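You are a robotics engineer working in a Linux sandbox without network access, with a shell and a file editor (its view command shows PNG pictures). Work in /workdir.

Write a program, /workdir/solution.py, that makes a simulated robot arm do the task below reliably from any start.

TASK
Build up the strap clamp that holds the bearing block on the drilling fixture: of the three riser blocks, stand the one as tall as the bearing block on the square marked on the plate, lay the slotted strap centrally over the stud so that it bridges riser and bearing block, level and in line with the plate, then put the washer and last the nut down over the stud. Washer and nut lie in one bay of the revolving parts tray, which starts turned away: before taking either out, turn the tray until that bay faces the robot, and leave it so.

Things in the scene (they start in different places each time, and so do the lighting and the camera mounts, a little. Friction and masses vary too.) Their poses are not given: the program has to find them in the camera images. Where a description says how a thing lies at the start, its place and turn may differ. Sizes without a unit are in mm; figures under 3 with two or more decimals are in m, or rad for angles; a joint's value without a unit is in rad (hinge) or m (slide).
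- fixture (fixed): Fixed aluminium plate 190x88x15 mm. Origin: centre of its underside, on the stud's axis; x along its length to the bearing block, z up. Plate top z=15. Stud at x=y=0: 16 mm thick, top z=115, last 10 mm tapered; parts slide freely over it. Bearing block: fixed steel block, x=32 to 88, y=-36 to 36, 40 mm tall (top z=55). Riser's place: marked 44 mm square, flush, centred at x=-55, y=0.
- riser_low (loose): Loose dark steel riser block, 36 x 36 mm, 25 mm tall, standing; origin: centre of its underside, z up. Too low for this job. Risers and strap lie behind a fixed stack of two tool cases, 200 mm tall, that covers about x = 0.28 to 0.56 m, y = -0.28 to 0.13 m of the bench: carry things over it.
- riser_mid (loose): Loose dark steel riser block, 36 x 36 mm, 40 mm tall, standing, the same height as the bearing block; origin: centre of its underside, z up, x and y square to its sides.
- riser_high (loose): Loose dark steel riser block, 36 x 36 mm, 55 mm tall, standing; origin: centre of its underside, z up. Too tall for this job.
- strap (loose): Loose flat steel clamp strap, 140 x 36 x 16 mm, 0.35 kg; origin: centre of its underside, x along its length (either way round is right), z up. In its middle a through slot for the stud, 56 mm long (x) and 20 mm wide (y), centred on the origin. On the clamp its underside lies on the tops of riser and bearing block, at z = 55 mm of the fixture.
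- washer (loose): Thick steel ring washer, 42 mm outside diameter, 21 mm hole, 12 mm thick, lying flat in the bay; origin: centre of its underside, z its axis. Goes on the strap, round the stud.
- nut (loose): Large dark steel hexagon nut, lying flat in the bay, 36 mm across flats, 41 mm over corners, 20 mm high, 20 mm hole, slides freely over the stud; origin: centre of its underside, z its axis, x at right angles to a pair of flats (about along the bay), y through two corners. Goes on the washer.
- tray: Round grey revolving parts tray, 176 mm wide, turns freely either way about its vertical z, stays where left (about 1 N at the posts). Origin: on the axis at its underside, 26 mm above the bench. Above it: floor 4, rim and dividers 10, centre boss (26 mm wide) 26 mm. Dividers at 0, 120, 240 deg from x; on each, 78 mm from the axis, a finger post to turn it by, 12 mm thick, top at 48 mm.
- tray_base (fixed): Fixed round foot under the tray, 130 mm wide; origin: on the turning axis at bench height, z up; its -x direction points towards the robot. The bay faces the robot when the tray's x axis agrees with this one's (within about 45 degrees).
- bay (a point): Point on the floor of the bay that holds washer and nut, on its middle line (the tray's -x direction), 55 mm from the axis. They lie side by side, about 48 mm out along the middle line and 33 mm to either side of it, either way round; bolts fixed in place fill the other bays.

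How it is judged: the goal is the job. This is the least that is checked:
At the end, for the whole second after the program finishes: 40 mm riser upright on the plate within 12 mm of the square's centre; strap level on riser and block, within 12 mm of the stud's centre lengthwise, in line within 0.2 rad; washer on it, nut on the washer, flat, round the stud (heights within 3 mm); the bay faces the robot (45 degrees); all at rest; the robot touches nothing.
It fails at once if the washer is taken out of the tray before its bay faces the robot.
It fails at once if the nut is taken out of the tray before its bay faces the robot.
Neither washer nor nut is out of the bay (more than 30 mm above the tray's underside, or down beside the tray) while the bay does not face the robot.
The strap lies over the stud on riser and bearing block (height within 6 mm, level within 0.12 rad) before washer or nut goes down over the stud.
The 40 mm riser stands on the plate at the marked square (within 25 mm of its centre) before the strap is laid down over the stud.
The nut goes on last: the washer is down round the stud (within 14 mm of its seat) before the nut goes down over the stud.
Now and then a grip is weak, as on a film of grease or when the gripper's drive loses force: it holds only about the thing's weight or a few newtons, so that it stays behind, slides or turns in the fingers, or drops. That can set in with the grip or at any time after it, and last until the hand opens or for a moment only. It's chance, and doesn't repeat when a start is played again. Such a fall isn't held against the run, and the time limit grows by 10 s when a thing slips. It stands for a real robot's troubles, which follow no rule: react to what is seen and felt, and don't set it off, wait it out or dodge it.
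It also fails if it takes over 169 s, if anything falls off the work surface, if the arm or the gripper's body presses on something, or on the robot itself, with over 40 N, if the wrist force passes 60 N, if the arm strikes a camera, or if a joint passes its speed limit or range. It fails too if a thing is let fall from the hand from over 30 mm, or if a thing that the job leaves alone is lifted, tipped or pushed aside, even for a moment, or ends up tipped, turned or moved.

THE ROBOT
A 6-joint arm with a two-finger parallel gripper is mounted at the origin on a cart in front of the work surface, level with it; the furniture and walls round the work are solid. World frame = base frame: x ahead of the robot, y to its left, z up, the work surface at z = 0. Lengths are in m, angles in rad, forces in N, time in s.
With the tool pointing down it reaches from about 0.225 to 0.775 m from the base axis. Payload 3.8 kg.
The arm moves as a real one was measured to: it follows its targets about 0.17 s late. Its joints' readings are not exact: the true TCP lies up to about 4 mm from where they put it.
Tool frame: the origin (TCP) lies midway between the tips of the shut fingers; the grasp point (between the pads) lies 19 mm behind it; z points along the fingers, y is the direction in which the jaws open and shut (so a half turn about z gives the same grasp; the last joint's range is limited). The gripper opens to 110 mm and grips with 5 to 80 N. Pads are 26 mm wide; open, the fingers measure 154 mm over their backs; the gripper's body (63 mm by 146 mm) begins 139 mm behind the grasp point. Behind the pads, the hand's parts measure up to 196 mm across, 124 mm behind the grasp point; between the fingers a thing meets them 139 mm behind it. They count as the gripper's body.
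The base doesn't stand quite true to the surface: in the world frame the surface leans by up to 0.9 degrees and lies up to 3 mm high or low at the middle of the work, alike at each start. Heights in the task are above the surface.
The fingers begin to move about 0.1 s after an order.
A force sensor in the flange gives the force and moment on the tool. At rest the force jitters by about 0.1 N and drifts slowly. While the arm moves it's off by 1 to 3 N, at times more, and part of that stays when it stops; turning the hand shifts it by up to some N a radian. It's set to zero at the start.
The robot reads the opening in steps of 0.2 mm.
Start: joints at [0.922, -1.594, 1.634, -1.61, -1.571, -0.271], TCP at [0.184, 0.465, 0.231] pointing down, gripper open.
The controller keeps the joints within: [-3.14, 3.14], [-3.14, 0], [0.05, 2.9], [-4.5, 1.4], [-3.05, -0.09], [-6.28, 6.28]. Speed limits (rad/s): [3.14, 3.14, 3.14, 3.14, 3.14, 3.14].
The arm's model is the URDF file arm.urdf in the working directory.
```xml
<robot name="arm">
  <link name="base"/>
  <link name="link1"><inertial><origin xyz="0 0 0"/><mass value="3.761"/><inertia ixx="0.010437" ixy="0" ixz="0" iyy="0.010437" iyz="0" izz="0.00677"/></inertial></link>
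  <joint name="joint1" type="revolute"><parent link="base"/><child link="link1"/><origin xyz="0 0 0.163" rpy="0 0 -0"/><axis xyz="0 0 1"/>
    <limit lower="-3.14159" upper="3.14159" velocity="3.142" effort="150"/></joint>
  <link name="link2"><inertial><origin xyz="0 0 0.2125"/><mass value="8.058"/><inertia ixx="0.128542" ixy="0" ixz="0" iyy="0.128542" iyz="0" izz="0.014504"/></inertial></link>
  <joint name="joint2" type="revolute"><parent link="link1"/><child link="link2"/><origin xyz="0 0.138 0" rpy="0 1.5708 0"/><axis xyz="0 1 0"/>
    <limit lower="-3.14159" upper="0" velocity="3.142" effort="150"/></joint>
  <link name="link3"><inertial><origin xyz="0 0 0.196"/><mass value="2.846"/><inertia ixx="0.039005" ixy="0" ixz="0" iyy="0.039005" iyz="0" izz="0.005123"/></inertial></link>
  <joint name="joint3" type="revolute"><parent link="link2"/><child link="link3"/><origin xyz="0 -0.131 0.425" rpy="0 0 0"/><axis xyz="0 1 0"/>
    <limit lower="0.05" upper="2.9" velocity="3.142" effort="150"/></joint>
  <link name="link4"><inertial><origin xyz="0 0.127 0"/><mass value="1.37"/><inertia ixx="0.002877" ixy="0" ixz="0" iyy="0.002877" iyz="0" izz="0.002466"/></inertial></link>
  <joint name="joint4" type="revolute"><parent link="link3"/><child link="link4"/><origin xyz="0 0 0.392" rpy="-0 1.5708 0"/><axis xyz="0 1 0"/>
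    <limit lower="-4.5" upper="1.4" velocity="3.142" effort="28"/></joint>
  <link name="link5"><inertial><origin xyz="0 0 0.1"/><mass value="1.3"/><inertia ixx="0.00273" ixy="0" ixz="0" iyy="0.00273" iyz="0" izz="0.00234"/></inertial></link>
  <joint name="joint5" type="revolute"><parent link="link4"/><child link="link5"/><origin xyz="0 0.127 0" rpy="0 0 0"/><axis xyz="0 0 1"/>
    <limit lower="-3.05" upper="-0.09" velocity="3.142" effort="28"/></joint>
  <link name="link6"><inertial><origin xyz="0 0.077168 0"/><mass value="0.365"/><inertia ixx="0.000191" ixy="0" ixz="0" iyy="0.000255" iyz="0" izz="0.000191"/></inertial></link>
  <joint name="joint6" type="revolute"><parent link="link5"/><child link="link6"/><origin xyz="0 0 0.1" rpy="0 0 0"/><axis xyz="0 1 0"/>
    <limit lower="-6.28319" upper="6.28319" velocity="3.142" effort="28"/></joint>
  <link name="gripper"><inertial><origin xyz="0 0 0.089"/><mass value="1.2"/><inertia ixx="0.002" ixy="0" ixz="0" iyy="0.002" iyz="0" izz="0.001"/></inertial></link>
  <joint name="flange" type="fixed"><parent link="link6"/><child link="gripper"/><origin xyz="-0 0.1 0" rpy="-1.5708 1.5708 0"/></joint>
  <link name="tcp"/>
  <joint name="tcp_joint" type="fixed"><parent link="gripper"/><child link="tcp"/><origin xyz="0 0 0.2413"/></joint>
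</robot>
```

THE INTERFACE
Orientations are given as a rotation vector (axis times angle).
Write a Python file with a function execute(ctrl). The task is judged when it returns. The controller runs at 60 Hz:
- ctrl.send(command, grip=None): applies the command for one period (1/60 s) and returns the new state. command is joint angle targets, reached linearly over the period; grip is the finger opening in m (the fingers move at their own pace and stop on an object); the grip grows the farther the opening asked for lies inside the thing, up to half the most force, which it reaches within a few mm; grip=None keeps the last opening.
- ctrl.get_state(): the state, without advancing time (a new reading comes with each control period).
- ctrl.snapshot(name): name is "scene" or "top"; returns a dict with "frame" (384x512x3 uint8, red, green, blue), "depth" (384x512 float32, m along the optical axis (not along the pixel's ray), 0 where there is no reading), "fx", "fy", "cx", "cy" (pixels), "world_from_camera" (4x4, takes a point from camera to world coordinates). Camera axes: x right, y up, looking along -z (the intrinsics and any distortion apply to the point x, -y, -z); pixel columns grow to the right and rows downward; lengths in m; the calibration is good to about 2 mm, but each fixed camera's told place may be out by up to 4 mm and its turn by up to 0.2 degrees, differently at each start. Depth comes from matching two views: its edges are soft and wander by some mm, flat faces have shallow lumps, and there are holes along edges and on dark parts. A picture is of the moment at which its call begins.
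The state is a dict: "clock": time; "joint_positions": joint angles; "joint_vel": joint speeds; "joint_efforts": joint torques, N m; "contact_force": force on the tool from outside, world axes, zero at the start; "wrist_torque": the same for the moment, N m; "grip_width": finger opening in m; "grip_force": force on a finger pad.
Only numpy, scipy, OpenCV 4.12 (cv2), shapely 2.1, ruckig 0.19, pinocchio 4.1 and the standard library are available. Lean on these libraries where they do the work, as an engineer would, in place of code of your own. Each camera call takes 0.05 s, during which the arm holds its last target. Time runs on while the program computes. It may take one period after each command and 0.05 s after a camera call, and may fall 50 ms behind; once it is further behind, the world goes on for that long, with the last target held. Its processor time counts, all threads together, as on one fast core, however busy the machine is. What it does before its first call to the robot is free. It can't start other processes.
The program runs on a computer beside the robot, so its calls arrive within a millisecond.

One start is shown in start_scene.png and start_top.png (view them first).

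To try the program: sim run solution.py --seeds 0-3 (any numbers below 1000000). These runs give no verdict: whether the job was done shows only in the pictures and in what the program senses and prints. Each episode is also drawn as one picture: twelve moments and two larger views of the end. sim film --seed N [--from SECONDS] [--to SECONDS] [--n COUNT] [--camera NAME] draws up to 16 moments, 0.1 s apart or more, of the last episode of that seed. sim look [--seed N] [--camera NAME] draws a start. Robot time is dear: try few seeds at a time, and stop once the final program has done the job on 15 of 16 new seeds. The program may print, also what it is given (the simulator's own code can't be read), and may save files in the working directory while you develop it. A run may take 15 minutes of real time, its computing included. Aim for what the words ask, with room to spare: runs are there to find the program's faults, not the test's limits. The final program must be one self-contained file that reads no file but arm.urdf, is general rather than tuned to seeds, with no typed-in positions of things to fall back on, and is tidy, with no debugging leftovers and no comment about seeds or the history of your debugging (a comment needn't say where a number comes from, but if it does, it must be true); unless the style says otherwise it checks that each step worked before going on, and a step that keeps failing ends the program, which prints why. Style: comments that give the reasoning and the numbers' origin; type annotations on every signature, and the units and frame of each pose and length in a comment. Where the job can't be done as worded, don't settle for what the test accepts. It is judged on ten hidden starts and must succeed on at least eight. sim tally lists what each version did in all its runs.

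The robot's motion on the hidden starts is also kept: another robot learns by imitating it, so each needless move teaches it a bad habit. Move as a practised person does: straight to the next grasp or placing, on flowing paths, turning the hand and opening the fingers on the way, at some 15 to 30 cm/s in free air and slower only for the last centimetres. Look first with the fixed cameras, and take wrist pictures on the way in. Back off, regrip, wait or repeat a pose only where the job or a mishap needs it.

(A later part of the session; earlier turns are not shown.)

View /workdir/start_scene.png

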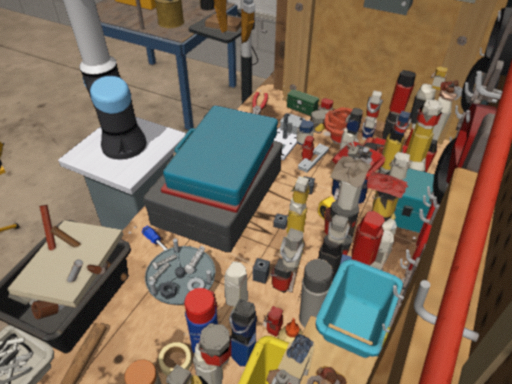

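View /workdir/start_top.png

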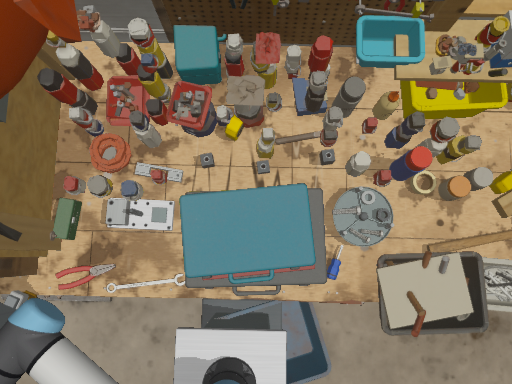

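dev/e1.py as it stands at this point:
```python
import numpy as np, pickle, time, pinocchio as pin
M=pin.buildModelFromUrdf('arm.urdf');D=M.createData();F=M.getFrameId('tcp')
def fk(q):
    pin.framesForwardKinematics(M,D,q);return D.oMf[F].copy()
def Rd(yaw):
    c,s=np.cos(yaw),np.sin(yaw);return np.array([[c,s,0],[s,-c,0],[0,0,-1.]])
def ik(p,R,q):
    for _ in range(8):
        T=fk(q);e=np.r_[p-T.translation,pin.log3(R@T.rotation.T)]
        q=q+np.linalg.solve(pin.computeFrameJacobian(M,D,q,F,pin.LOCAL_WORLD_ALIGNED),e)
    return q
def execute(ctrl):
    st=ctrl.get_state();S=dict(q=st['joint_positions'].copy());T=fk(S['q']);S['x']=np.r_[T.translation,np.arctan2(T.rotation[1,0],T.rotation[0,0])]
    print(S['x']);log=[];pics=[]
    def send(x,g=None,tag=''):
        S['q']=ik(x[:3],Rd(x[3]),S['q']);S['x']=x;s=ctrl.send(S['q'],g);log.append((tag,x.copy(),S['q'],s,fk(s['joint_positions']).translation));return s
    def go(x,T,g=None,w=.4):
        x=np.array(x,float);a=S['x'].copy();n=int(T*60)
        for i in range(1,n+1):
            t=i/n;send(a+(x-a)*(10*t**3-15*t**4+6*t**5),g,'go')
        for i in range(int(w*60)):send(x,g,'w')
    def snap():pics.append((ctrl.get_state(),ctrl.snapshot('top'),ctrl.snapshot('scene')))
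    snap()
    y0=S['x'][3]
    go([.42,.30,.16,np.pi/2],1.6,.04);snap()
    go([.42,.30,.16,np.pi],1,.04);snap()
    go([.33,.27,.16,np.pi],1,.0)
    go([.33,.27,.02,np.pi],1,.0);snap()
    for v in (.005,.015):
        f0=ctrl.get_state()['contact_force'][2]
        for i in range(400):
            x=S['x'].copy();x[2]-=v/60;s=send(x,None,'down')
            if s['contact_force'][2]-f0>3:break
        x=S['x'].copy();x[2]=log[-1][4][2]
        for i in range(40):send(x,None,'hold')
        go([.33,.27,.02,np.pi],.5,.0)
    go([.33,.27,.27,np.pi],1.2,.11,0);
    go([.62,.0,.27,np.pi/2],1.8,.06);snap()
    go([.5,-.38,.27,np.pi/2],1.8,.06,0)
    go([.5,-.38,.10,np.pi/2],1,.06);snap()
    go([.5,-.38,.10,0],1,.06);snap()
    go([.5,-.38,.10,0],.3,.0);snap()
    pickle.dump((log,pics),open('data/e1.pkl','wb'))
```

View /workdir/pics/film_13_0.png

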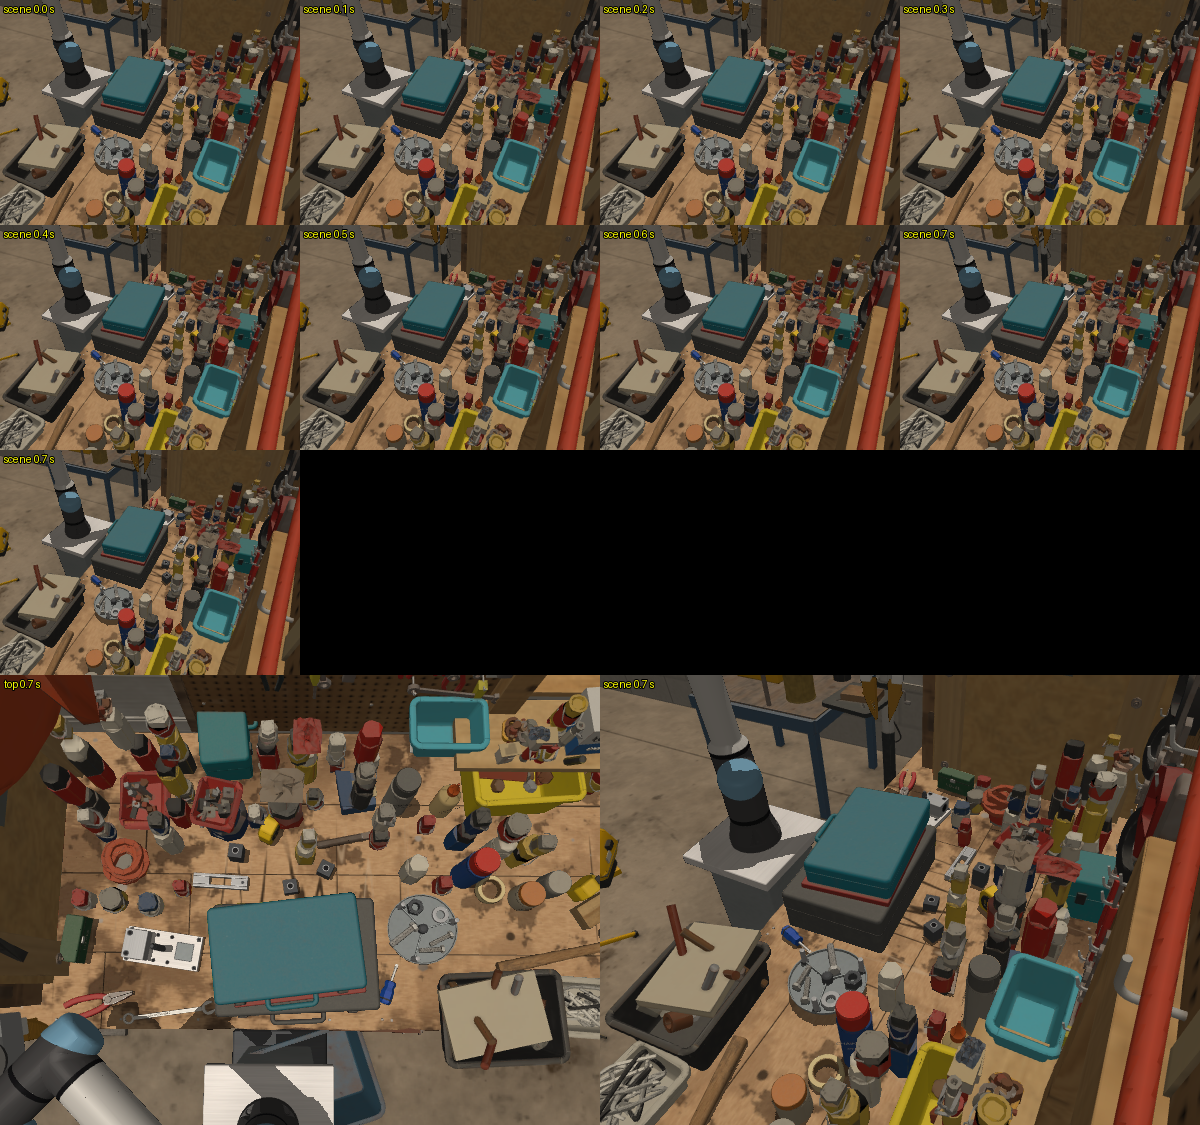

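```bash
cd /workdir; cat > dev/v3.py <<'E'
import pickle,cv2,numpy as np
def cloud(s):
    d=s['depth'];v,u=np.mgrid[:384,:512]
    return np.stack([(u-s['cx'])/s['fx']*d,-(v-s['cy'])/s['fy']*d,-d],-1)@s['world_from_camera'][:3,:3].T+s['world_from_camera'][:3,3]
R=[]
for i in (3,6,8,9):
    st,o=pickle.load(open(f'data/s{i}.pkl','rb'))
    a=o[0]['top']['frame'][120:384,:160,::-1];b=o[0]['scene']['frame'][:132,170:410,::-1]
    R.append(np.vstack([cv2.resize(cv2.convertScaleAbs(a,alpha=1.6),None,fx=3,fy=3),cv2.resize(b,None,fx=2,fy=2)]))
    P=cloud(o[0]['top']);m=(o[0]['top']['depth']>0)&(P[...,2]>.42)&(P[...,0]>.3)&(P[...,0]<.45)&(P[...,1]>.1)
    if m.any():print(i,m.sum(),np.percentile(P[m],[5,50,95],axis=0).round(3))
cv2.imwrite('pics/a.png',np.hstack(R))
E
python dev/v3.py
```

View /workdir/pics/a.png

```text
3 107 [[0.384 0.227 0.563]
 [0.389 0.234 0.797]
 [0.403 0.383 0.827]]
6 83 [[0.376 0.224 0.711]
 [0.38  0.23  0.793]
 [0.388 0.267 0.808]]
8 236 [[0.378 0.222 0.558]
 [0.385 0.232 0.796]
 [0.404 0.349 0.823]]
9 206 [[0.386 0.228 0.76 ]
 [0.394 0.233 0.81 ]
 [0.403 0.252 0.836]]
```

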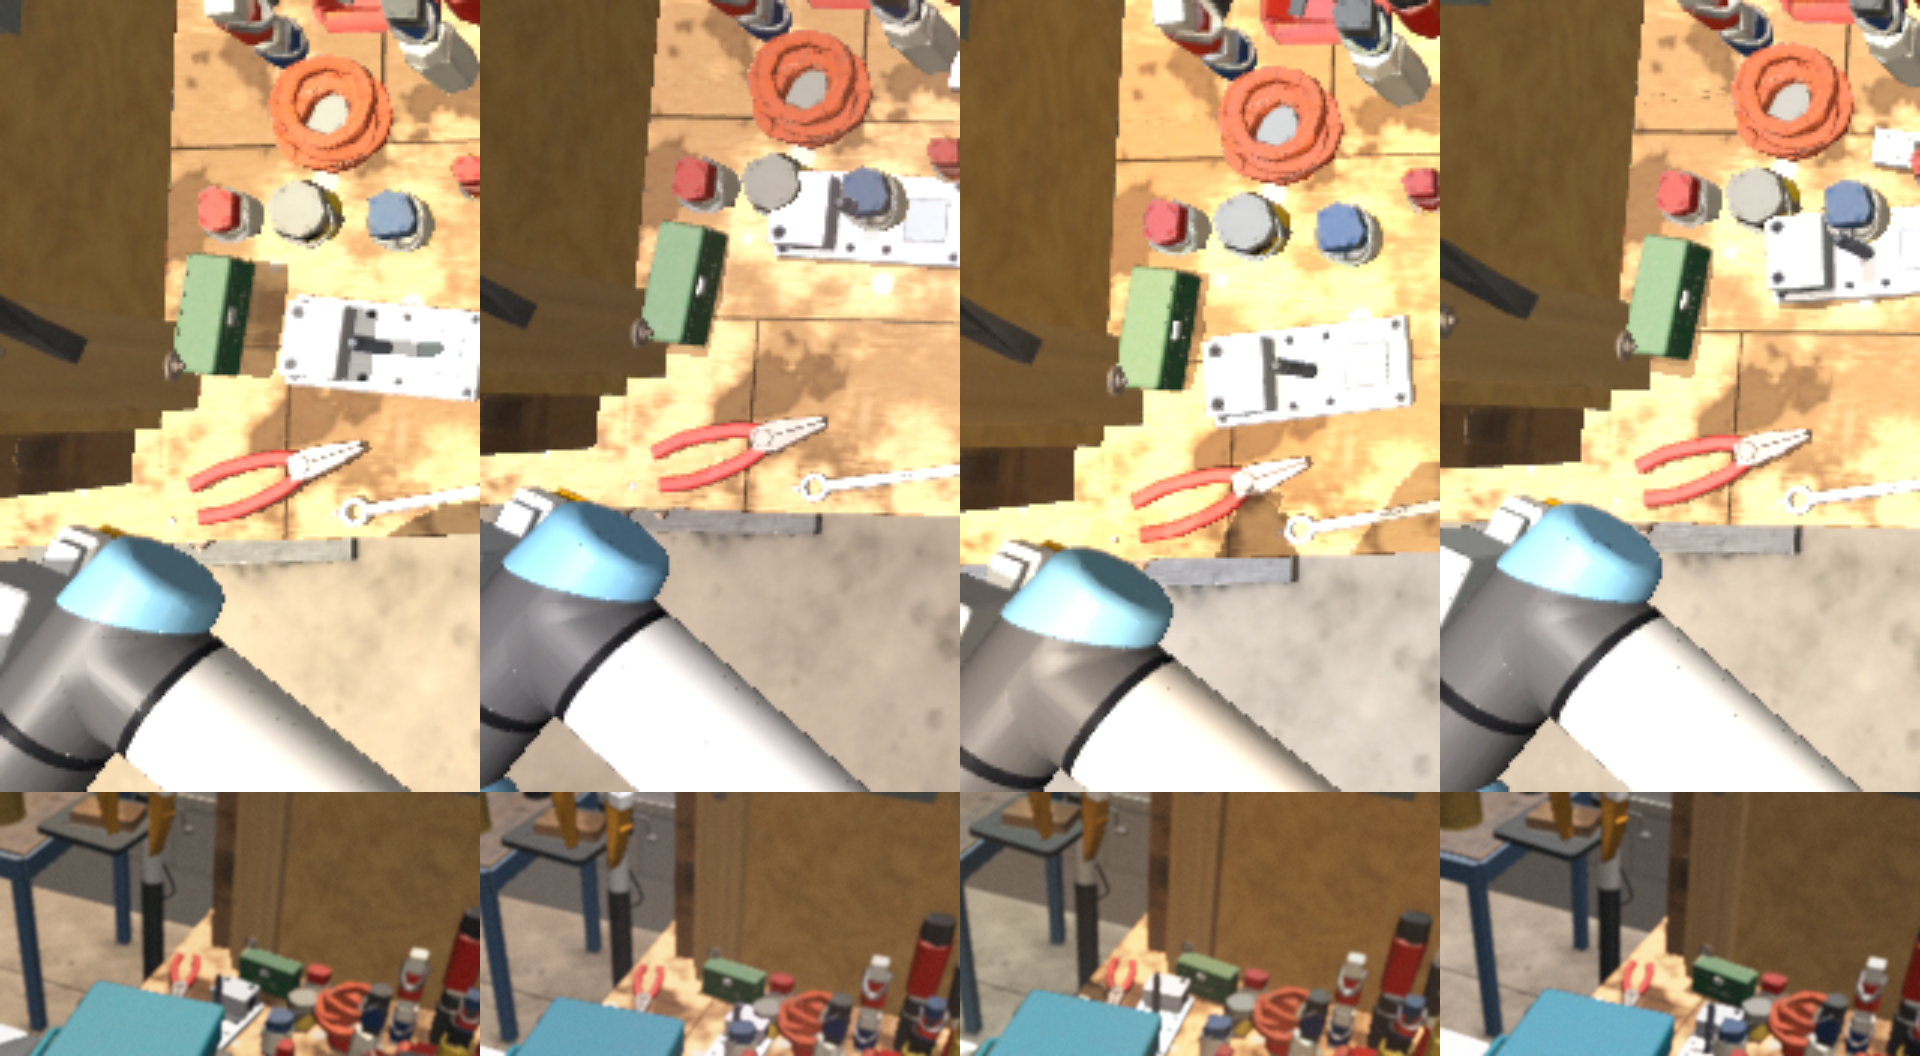

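```bash
cd /workdir; python - <<'E'
s=open('dev/e1.py').read()
a=s.index("    go([.42,.30,.16,np.pi/2]");b=s.index("    pickle.dump")
body='''    try:
        go([.2,.33,.24,-np.pi/2],1.2,.04,0)
        go([.42,.30,.16,-np.pi/2],1.6,.04);snap()
        go([.42,.30,.16,-np.pi],1.3,.04);snap()
        go([.34,.27,.16,-np.pi/2],1.3,.0)
        go([.34,.27,.02,-np.pi/2],1,.0);snap()
        for v in (.005,.015):
            f0=ctrl.get_state()['contact_force'][2]
            for i in range(400):
                x=S['x'].copy();x[2]-=v/60;s=send(x,None,'down')
                if s['contact_force'][2]-f0>3:break
            x=S['x'].copy();x[2]=log[-1][4][2]
            for i in range(40):send(x,None,'hold')
            go([.34,.27,.02,-np.pi/2],.5,.0)
        go([.34,.27,.26,-np.pi/2],1.2,.11,0);
        go([.62,.0,.26,-np.pi],1.8,.06);snap()
        go([.5,-.38,.26,-np.pi/2],1.8,.06,0)
        go([.5,-.38,.10,-np.pi/2],1,.06);snap()
        go([.5,-.38,.10,-np.pi],1.3,.06);snap()
        go([.5,-.38,.10,-np.pi],.3,.0);snap()
        go([.5,-.38,.26,-np.pi],1,.06,0)
        go([.45,.25,.26,-np.pi],2.5,.06,0)
        pickle.dump((log,pics),open('data/e1.pkl','wb'))
        S['guard']=1
        for p in ([.56,.38,.26],[.37,.38,.26],[.37,.38,.135],[.56,.38,.135]):
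            go(p+[-np.pi],3,.06,0)
    except StopIteration: print('contact',log[-1][4],log[-1][3]['contact_force'])
'''
s=s[:a]+body+s[b:]
s=s.replace(";return s\n","\n        if S.get('guard') and np.linalg.norm(s['contact_force'])>12:raise StopIteration\n        return s\n")
open('dev/e1.py','w').write(s)
E
sim run dev/e1.py --seeds 0
cat > dev/v4.py <<'E'
import pickle,cv2,numpy as np
log,pics=pickle.load(open('data/e1.pkl','rb'))
T=[cv2.resize(p[1]['frame'][...,::-1],None,fx=.95,fy=.95) for p in pics]+[cv2.resize(p[2]['frame'][...,::-1],None,fx=.95,fy=.95) for p in pics]
cv2.imwrite('pics/a.png',np.vstack([np.hstack(T[i:i+4]) for i in range(0,16,4)]))
np.set_printoptions(precision=3,suppress=True,linewidth=150)
tags=[l[0] for l in log]
for i in range(1,len(log)):
    if tags[i]=='hold' and tags[i-1]=='down':
        for l in log[i-12:i+30:2]:print(l[0],round(l[1][2]*1e3,2),round(l[4][2]*1e3,2),l[3]['contact_force'],l[3]['wrist_torque'],l[3]['grip_width'])
for l in log[:2000:25]:print(l[0],l[1],(l[4]-l[1][:3])*1e3,l[3]['contact_force'],l[3]['wrist_torque'],round(l[3]['grip_width'],4))
E
python dev/v4.py
```

View /workdir/pics/a.png

```text
seed 0: ran (43.97 s, 0.07 s of it while the program computed)
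  peaks (forces smoothed over 0.04 s; joint_speed as a share of its limit): {'wrist_N': 10.81, 'joint_speed': 0.72}
  printed:
    [ 0.18443002  0.46474058  0.23109935 -1.94859233]
seed 0 drawn, picture: /workdir/pics/film_14_0.png
1 run
down -1.83 -1.04 [-1.724  0.418  0.303] [0.007 0.068 0.007] 0.0005
down -2.0 -1.21 [-1.619  0.807  0.281] [0.014 0.044 0.01 ] 0.0005
down -2.17 -1.38 [-1.581  0.353  0.428] [ 0.008  0.041 -0.009] 0.0005
down -2.33 -1.54 [-1.876  0.107  0.586] [ 0.004  0.062 -0.014] 0.0005
down -2.5 -1.7 [-1.967  0.345  1.93 ] [-0.032  0.132 -0.   ] 0.0005
down -2.67 -1.82 [-2.742 -0.041  3.26 ] [-0.112  0.3    0.01 ] 0.0005
hold -1.89 -1.95 [-2.985 -0.805  5.253] [-0.182  0.497  0.004] 0.0005
hold -1.89 -2.04 [-3.211 -0.734  6.22 ] [-0.251  0.618 -0.001] 0.0005
hold -1.89 -2.03 [-3.394 -0.661  6.403] [-0.258  0.667 -0.002] 0.0005
hold -1.89 -1.97 [-2.897 -0.486  5.557] [-0.257  0.598  0.003] 0.0005
hold -1.89 -1.91 [-2.938 -0.38   4.336] [-0.203  0.522 -0.003] 0.0005
hold -1.89 -1.87 [-2.995 -0.29   4.445] [-0.181  0.443  0.007] 0.0005
hold -1.89 -1.84 [-2.795 -0.059  3.924] [-0.152  0.411  0.005] 0.0005
hold -1.89 -1.83 [-2.501 -0.199  3.621] [-0.151  0.374  0.006] 0.0005
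hold -1.89 -1.81 [-2.486 -0.192  3.209] [-0.135  0.344 -0.006] 0.0005
hold -1.89 -1.81 [-2.561 -0.251  3.057] [-0.128  0.34  -0.013] 0.0005
hold -1.89 -1.8 [-2.597 -0.594  2.57 ] [-0.133  0.331  0.007] 0.0005
hold -1.89 -1.79 [-2.712 -0.227  2.831] [-0.111  0.326  0.01 ] 0.0005
hold -1.89 -1.78 [-2.658 -0.2    3.094] [-0.12   0.314 -0.009] 0.0005
hold -1.89 -1.79 [-2.699 -0.325  3.022] [-0.124  0.316 -0.008] 0.0005
hold -1.89 -1.79 [-2.851 -0.165  3.128] [-0.121  0.306 -0.007] 0.0005
down -1.5 0.87 [-2.023  0.844  0.143] [0.021 0.06  0.002] 0.0005
down -2.0 0.36 [-1.933  0.881 -0.011] [ 0.003  0.067 -0.002] 0.0005
down -2.5 -0.13 [-2.212  0.357  0.205] [-0.008  0.075  0.007] 0.0005
down -3.0 -0.64 [-2.346  0.096  0.175] [0.008 0.06  0.01 ] 0.0005
down -3.5 -1.14 [-1.802  0.109  0.025] [ 0.007  0.067 -0.009] 0.0005
down -4.0 -1.64 [-2.245  0.295  0.855] [-0.014  0.096 -0.002] 0.0005
hold -1.87 -2.08 [-3.503 -0.455  6.212] [-0.191  0.544 -0.011] 0.0005
hold -1.87 -2.38 [-5.078 -1.258 11.62 ] [-0.43   1.1    0.009] 0.0005
hold -1.87 -2.38 [-5.431 -1.296 11.983] [-0.492  1.231  0.001] 0.0005
hold -1.87 -2.24 [-4.862 -1.281  9.451] [-0.449  1.087 -0.008] 0.0005
hold -1.87 -2.11 [-4.902 -0.781  6.948] [-0.375  0.936 -0.014] 0.0005
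hold -1.87 -2.01 [-4.37  -0.547  5.668] [-0.286  0.726 -0.007] 0.0005
hold -1.87 -1.94 [-3.921 -0.531  4.761] [-0.252  0.625 -0.005] 0.0005
hold -1.87 -1.89 [-3.785 -0.482  4.097] [-0.201  0.537 -0.01 ] 0.0005
hold -1.87 -1.84 [-3.308 -0.762  3.45 ] [-0.17   0.443 -0.01 ] 0.0005
hold -1.87 -1.82 [-3.14  -0.206  2.943] [-0.144  0.383 -0.004] 0.0005
hold -1.87 -1.8 [-2.797 -0.413  2.843] [-0.111  0.344 -0.002] 0.0005
hold -1.87 -1.79 [-3.072 -0.007  3.091] [-0.104  0.323  0.001] 0.0005
hold -1.87 -1.78 [-2.986  0.222  2.813] [-0.119  0.31  -0.005] 0.0005
hold -1.87 -1.78 [-2.758 -0.033  2.809] [-0.092  0.299 -0.013] 0.0005
hold -1.87 -1.78 [-2.781 -0.168  2.846] [-0.102  0.303 -0.01 ] 0.0005
go [ 0.184  0.465  0.231 -1.949] [-0.003  0.003 -0.   ] [ 0.214  0.015 -0.024] [ 0.001 -0.015 -0.001] 0.1105
go [ 0.188  0.431  0.233 -1.853] [-2.338 20.646 -1.409] [-0.552  2.011 -1.025] [ 0.146  0.025 -0.005] 0.0405
go [ 0.198  0.351  0.239 -1.628] [-2.769 27.949 -1.529] [-1.811 -0.549 -0.483] [-0.035  0.039  0.005] 0.04
go [ 0.2    0.33   0.24  -1.571] [-0.302  2.216  0.028] [-2.37   1.032 -0.328] [-0.054  0.067  0.007] 0.04
go [ 0.236  0.325  0.227 -1.571] [-21.121   3.055   7.798] [-4.309  0.568  0.298] [0.018 0.208 0.005] 0.04
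go [ 0.336  0.312  0.191 -1.571] [-39.565   6.068  14.693] [-3.808  0.43  -0.043] [0.031 0.117 0.005] 0.04
go [ 0.411  0.301  0.163 -1.571] [-21.694   3.222   8.008] [-1.607  0.237 -0.37 ] [-0.012 -0.038  0.001] 0.04
w [ 0.42   0.3    0.16  -1.571] [-0.805  0.078  0.225] [-1.73   0.043 -0.526] [0.012 0.026 0.001] 0.04
go [ 0.42   0.3    0.16  -1.591] [ 0.001 -0.005 -0.004] [-1.938  0.008 -0.181] [ 0.007  0.068 -0.009] 0.04
go [ 0.42   0.3    0.16  -2.169] [0.002 0.002 0.002] [-1.024  0.191 -0.747] [0.007 0.033 0.006] 0.04
go [ 0.42   0.3    0.16  -2.989] [0.003 0.002 0.002] [ 1.418 -1.531 -0.42 ] [-0.074 -0.069  0.009] 0.04
w [ 0.42   0.3    0.16  -3.142] [-0.001  0.001 -0.006] [ 3.173 -3.466 -0.529] [-0.112 -0.1    0.031] 0.04
go [ 0.419  0.3    0.16  -3.132] [0.492 0.186 0.002] [ 2.937 -3.782 -0.356] [-0.12  -0.122  0.025] 0.0385
go [ 0.393  0.29   0.16  -2.615] [13.842  5.166 -0.017] [ 4.368 -2.736  1.275] [-0.075 -0.175  0.015] 0.0005
go [ 0.35   0.274  0.16  -1.767] [14.509  5.447  0.153] [0.337 0.5   0.32 ] [0.003 0.01  0.018] 0.0005
w [ 0.34   0.27   0.16  -1.571] [1.083 0.429 0.064] [-2.301 -0.223 -0.605] [-0.008  0.109  0.012] 0.0005
go [ 0.34   0.27   0.159 -1.571] [0.012 0.004 0.711] [-2.121  0.795 -0.161] [ 0.023  0.09  -0.012] 0.0005
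go [ 0.34   0.27   0.09  -1.571] [ 0.591  0.235 36.018] [-2.156  0.099  1.891] [-0.014  0.065 -0.003] 0.0005
go [ 0.34   0.27   0.021 -1.571] [ 0.143  0.042 15.086] [-1.805  0.191 -0.979] [-0.028  0.064 -0.01 ] 0.0005
w [ 0.34   0.27   0.02  -1.571] [-0.017 -0.012  0.138] [-1.814  0.242  0.551] [ 0.007  0.059 -0.007] 0.0005
down [ 0.34   0.27   0.018 -1.571] [0.005 0.001 0.773] [-2.017  0.238  0.03 ] [-0.009  0.062 -0.008] 0.0005
down [ 0.34   0.27   0.016 -1.571] [0.002 0.    0.788] [-2.218 -0.024  0.253] [-0.01   0.081 -0.016] 0.0005
down [ 0.34   0.27   0.014 -1.571] [0.005 0.001 0.792] [-2.13  -0.102  0.162] [-0.013  0.076 -0.02 ] 0.0005
down [ 0.34   0.27   0.012 -1.571] [-0.001  0.003  0.79 ] [-2.048 -0.527  0.43 ] [-0.029  0.067 -0.012] 0.0005
down [ 0.34   0.27   0.01  -1.571] [-0.002 -0.001  0.785] [-2.128  0.032  0.65 ] [-0.008  0.068 -0.012] 0.0005
down [ 0.34   0.27   0.008 -1.571] [ 0.002 -0.     0.791] [-2.202  0.08   0.644] [ 0.007  0.06  -0.   ] 0.0005
down [ 0.34   0.27   0.006 -1.571] [ 0.003 -0.005  0.79 ] [-2.368 -0.076 -0.212] [-0.012  0.086 -0.017] 0.0005
down [ 0.34   0.27   0.004 -1.571] [-0.002 -0.002  0.787] [-2.341 -0.077  0.222] [-0.001  0.069 -0.001] 0.0005
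down [ 0.34   0.27   0.002 -1.571] [ 0.002 -0.     0.789] [-1.823 -0.021  0.178] [ 0.003  0.073 -0.   ] 0.0005
down [ 0.34   0.27  -0.001 -1.571] [-0.002 -0.001  0.784] [-1.515  0.389  0.458] [0.004 0.056 0.001] 0.0005
down [ 0.34   0.27  -0.003 -1.571] [0.039 0.014 0.824] [-2.417 -0.245  2.391] [-0.083  0.223 -0.007] 0.0005
hold [ 0.34   0.27  -0.002 -1.571] [0.078 0.034 0.096] [-2.712 -0.227  2.831] [-0.111  0.326  0.01 ] 0.0005
go [ 0.34   0.27   0.001 -1.571] [ 0.015  0.01  -2.462] [-2.391 -0.088  1.651] [-0.057  0.18  -0.007] 0.0005
w [ 0.34   0.27   0.02  -1.571] [ 0.163  0.065 -2.889] [-2.036  0.437  0.617] [-0.008  0.073  0.003] 0.0005
down [ 0.34   0.27   0.019 -1.571] [0.013 0.004 0.962] [-1.924  0.204 -0.702] [-0.     0.064 -0.017] 0.0005
down [ 0.34   0.27   0.013 -1.571] [0.004 0.001 2.35 ] [-2.356  0.151 -0.23 ] [ 0.003  0.065 -0.003] 0.0005
down [ 0.34   0.27   0.006 -1.571] [-0.001 -0.001  2.36 ] [-2.837 -0.139  0.133] [-0.005  0.078 -0.01 ] 0.0005
down [ 0.34   0.27   0.    -1.571] [ 0.001 -0.     2.359] [-2.288  0.372  0.263] [0.004 0.093 0.005] 0.0005
hold [ 0.34   0.27  -0.002 -1.571] [ 0.196  0.081 -0.362] [-4.862 -1.281  9.451] [-0.449  1.087 -0.008] 0.0005
hold [ 0.34   0.27  -0.002 -1.571] [0.074 0.028 0.094] [-2.745 -0.045  2.564] [-0.097  0.29   0.   ] 0.0005
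go [ 0.34   0.27   0.012 -1.571] [-0.14  -0.058 -9.877] [-2.01   0.147  0.145] [ 0.017  0.077 -0.009] 0.0005
w [ 0.34   0.27   0.02  -1.571] [ 0.067  0.03  -0.493] [-2.508 -0.768 -0.738] [-0.039  0.081 -0.003] 0.0005
go [ 0.34   0.27   0.031 -1.571] [-0.126 -0.058 -9.242] [-1.965  0.414 -1.368] [ 0.017  0.075 -0.011] 0.0328
go [ 0.34   0.27   0.152 -1.571] [  0.847   0.316 -55.543] [-1.466  0.001 -0.607] [ 0.015  0.066 -0.017] 0.11
go [ 0.34   0.27   0.256 -1.571] [  1.067   0.409 -25.932] [-1.822 -0.238  1.264] [-0.01   0.083  0.001] 0.11
go [ 0.347  0.263  0.26  -1.611] [-5.823  5.684 -0.342] [-2.439  1.131 -0.231] [ 0.08   0.14  -0.001] 0.0663
go [ 0.419  0.194  0.26  -2.015] [-34.176  33.764   0.131] [-1.063  1.379 -0.868] [ 0.124  0.153 -0.007] 0.06
go [ 0.536  0.081  0.26  -2.673] [-43.35   43.75    0.476] [ 1.973 -0.205 -1.047] [-0.018 -0.062  0.016] 0.06
go [ 0.611  0.008  0.26  -3.094] [-20.643  20.57    0.19 ] [ 4.53  -3.063 -0.168] [-0.234 -0.262  0.034] 0.06
w [ 0.62   0.     0.26  -3.142] [-0.716  0.655 -0.097] [ 3.349 -3.944  0.587] [-0.164 -0.147  0.036] 0.06
go [ 0.619 -0.002  0.26  -3.134] [ 0.575  1.833 -0.005] [ 3.19  -3.464  0.014] [-0.106 -0.109  0.045] 0.06
go [ 0.598 -0.07   0.26  -2.854] [11.568 36.063  0.001] [ 4.124 -0.767  0.692] [ 0.057 -0.16   0.031] 0.06
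go [ 0.55  -0.223  0.26  -2.221] [20.35  60.721  0.1  ] [ 2.486 -0.107 -1.471] [ 0.001 -0.093  0.015] 0.06
go [ 0.509 -0.351  0.26  -1.691] [13.474 39.861  0.022] [-2.161  0.178  0.612] [-0.143  0.071  0.009] 0.06
go [ 0.5   -0.38   0.26  -1.571] [ 1.169  3.614 -0.082] [-2.524  0.146  0.045] [-0.107  0.094  0.005] 0.06
go [ 0.5   -0.38   0.2   -1.571] [ 0.333 -0.352 35.811] [-2.177  0.496  2.245] [-0.002  0.076  0.003] 0.06
go [ 0.5   -0.38   0.104 -1.571] [ 0.248 -0.293 25.733] [-1.502  0.669 -0.504] [-0.025  0.068 -0.002] 0.06
w [ 0.5   -0.38   0.1   -1.571] [-0.022  0.025  0.34 ] [-1.76   0.069  0.37 ] [-0.026  0.054 -0.   ] 0.06
go [ 0.5   -0.38   0.1   -1.685] [ 0.003  0.007 -0.   ] [-2.599  0.599  0.286] [0.018 0.07  0.   ] 0.06
go [ 0.5   -0.38   0.1   -2.469] [0.003 0.001 0.001] [ 0.381 -0.369  0.929] [-0.019  0.001  0.003] 0.06
go [ 0.5   -0.38   0.1   -3.106] [0.003 0.002 0.001] [ 3.601 -3.048  0.229] [-0.121 -0.113  0.031] 0.06
w [ 0.5   -0.38   0.1   -3.142] [-0.001 -0.004  0.001] [ 3.871 -3.637  1.062] [-0.155 -0.118  0.039] 0.06
go [ 0.5   -0.38   0.1   -3.142] [0.003 0.002 0.001] [ 3.695 -4.18   0.123] [-0.159 -0.119  0.045] 0.015
w [ 0.5   -0.38   0.1   -3.142] [-0.001 -0.004  0.001] [ 3.555 -3.742  0.499] [-0.163 -0.114  0.04 ] 0.0005
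go [ 0.5   -0.38   0.146 -3.142] [ -0.129   0.145 -30.389] [ 3.516 -3.386 -1.386] [-0.136 -0.133  0.036] 0.059
go [ 0.5   -0.38   0.251 -3.142] [  0.576  -0.67  -31.905] [ 4.368 -4.658  0.156] [-0.136 -0.124  0.053] 0.06
go [ 0.5   -0.376  0.26  -3.142] [ 0.315 -3.192 -0.665] [ 3.449 -3.618 -0.43 ] [-0.177 -0.121  0.034] 0.06
go [ 0.495 -0.313  0.26  -3.142] [  2.738 -33.16   -0.057] [ 3.002 -4.438 -0.506] [-0.289 -0.121  0.046] 0.06
go [ 0.482 -0.158  0.26  -3.142] [  6.234 -64.866   0.319] [ 4.606 -5.433 -0.227] [-0.258 -0.134  0.047] 0.06
go [ 0.467  0.035  0.26  -3.142] [  7.737 -71.957   0.201] [ 3.346 -3.917  0.13 ] [-0.109 -0.127  0.049] 0.06
go [ 0.455  0.187  0.26  -3.142] [  5.308 -49.919   0.117] [ 4.682 -2.389 -0.5  ] [-0.013 -0.125  0.053] 0.06
go [ 0.45   0.247  0.26  -3.142] [  1.346 -14.233   0.015] [ 4.042 -3.449  0.097] [-0.019 -0.11   0.037] 0.06
go [ 0.45   0.25   0.26  -3.142] [-0.309 -0.624 -0.013] [ 3.532 -3.994  0.33 ] [-0.137 -0.12   0.034] 0.06
go [ 0.457  0.259  0.26  -3.142] [-3.662 -4.336  0.036] [ 3.99  -3.581 -0.614] [-0.163 -0.113  0.049] 0.06
go [ 0.476  0.281  0.26  -3.142] [-7.993 -9.509  0.079] [ 3.44  -4.075 -0.074] [-0.153 -0.105  0.039] 0.06
go [ 0.503  0.312  0.26  -3.142] [-10.512 -12.554   0.118] [ 3.317 -3.79  -0.285] [-0.147 -0.098  0.039] 0.06
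go [ 0.53   0.345  0.26  -3.142] [ -9.957 -11.913   0.099] [ 3.213 -3.417  0.69 ] [-0.138 -0.117  0.043] 0.06
go [ 0.55   0.369  0.26  -3.142] [-6.602 -7.9    0.034] [ 3.515 -3.937  0.031] [-0.126 -0.12   0.043] 0.06
go [ 0.559  0.379  0.26  -3.142] [-2.244 -2.669 -0.028] [ 4.081 -3.908  0.344] [-0.102 -0.155  0.045] 0.06
go [ 0.56   0.38   0.26  -3.142] [ 0.082 -0.085 -0.02 ] [ 3.297 -3.502 -0.416] [-0.118 -0.123  0.039] 0.06
```

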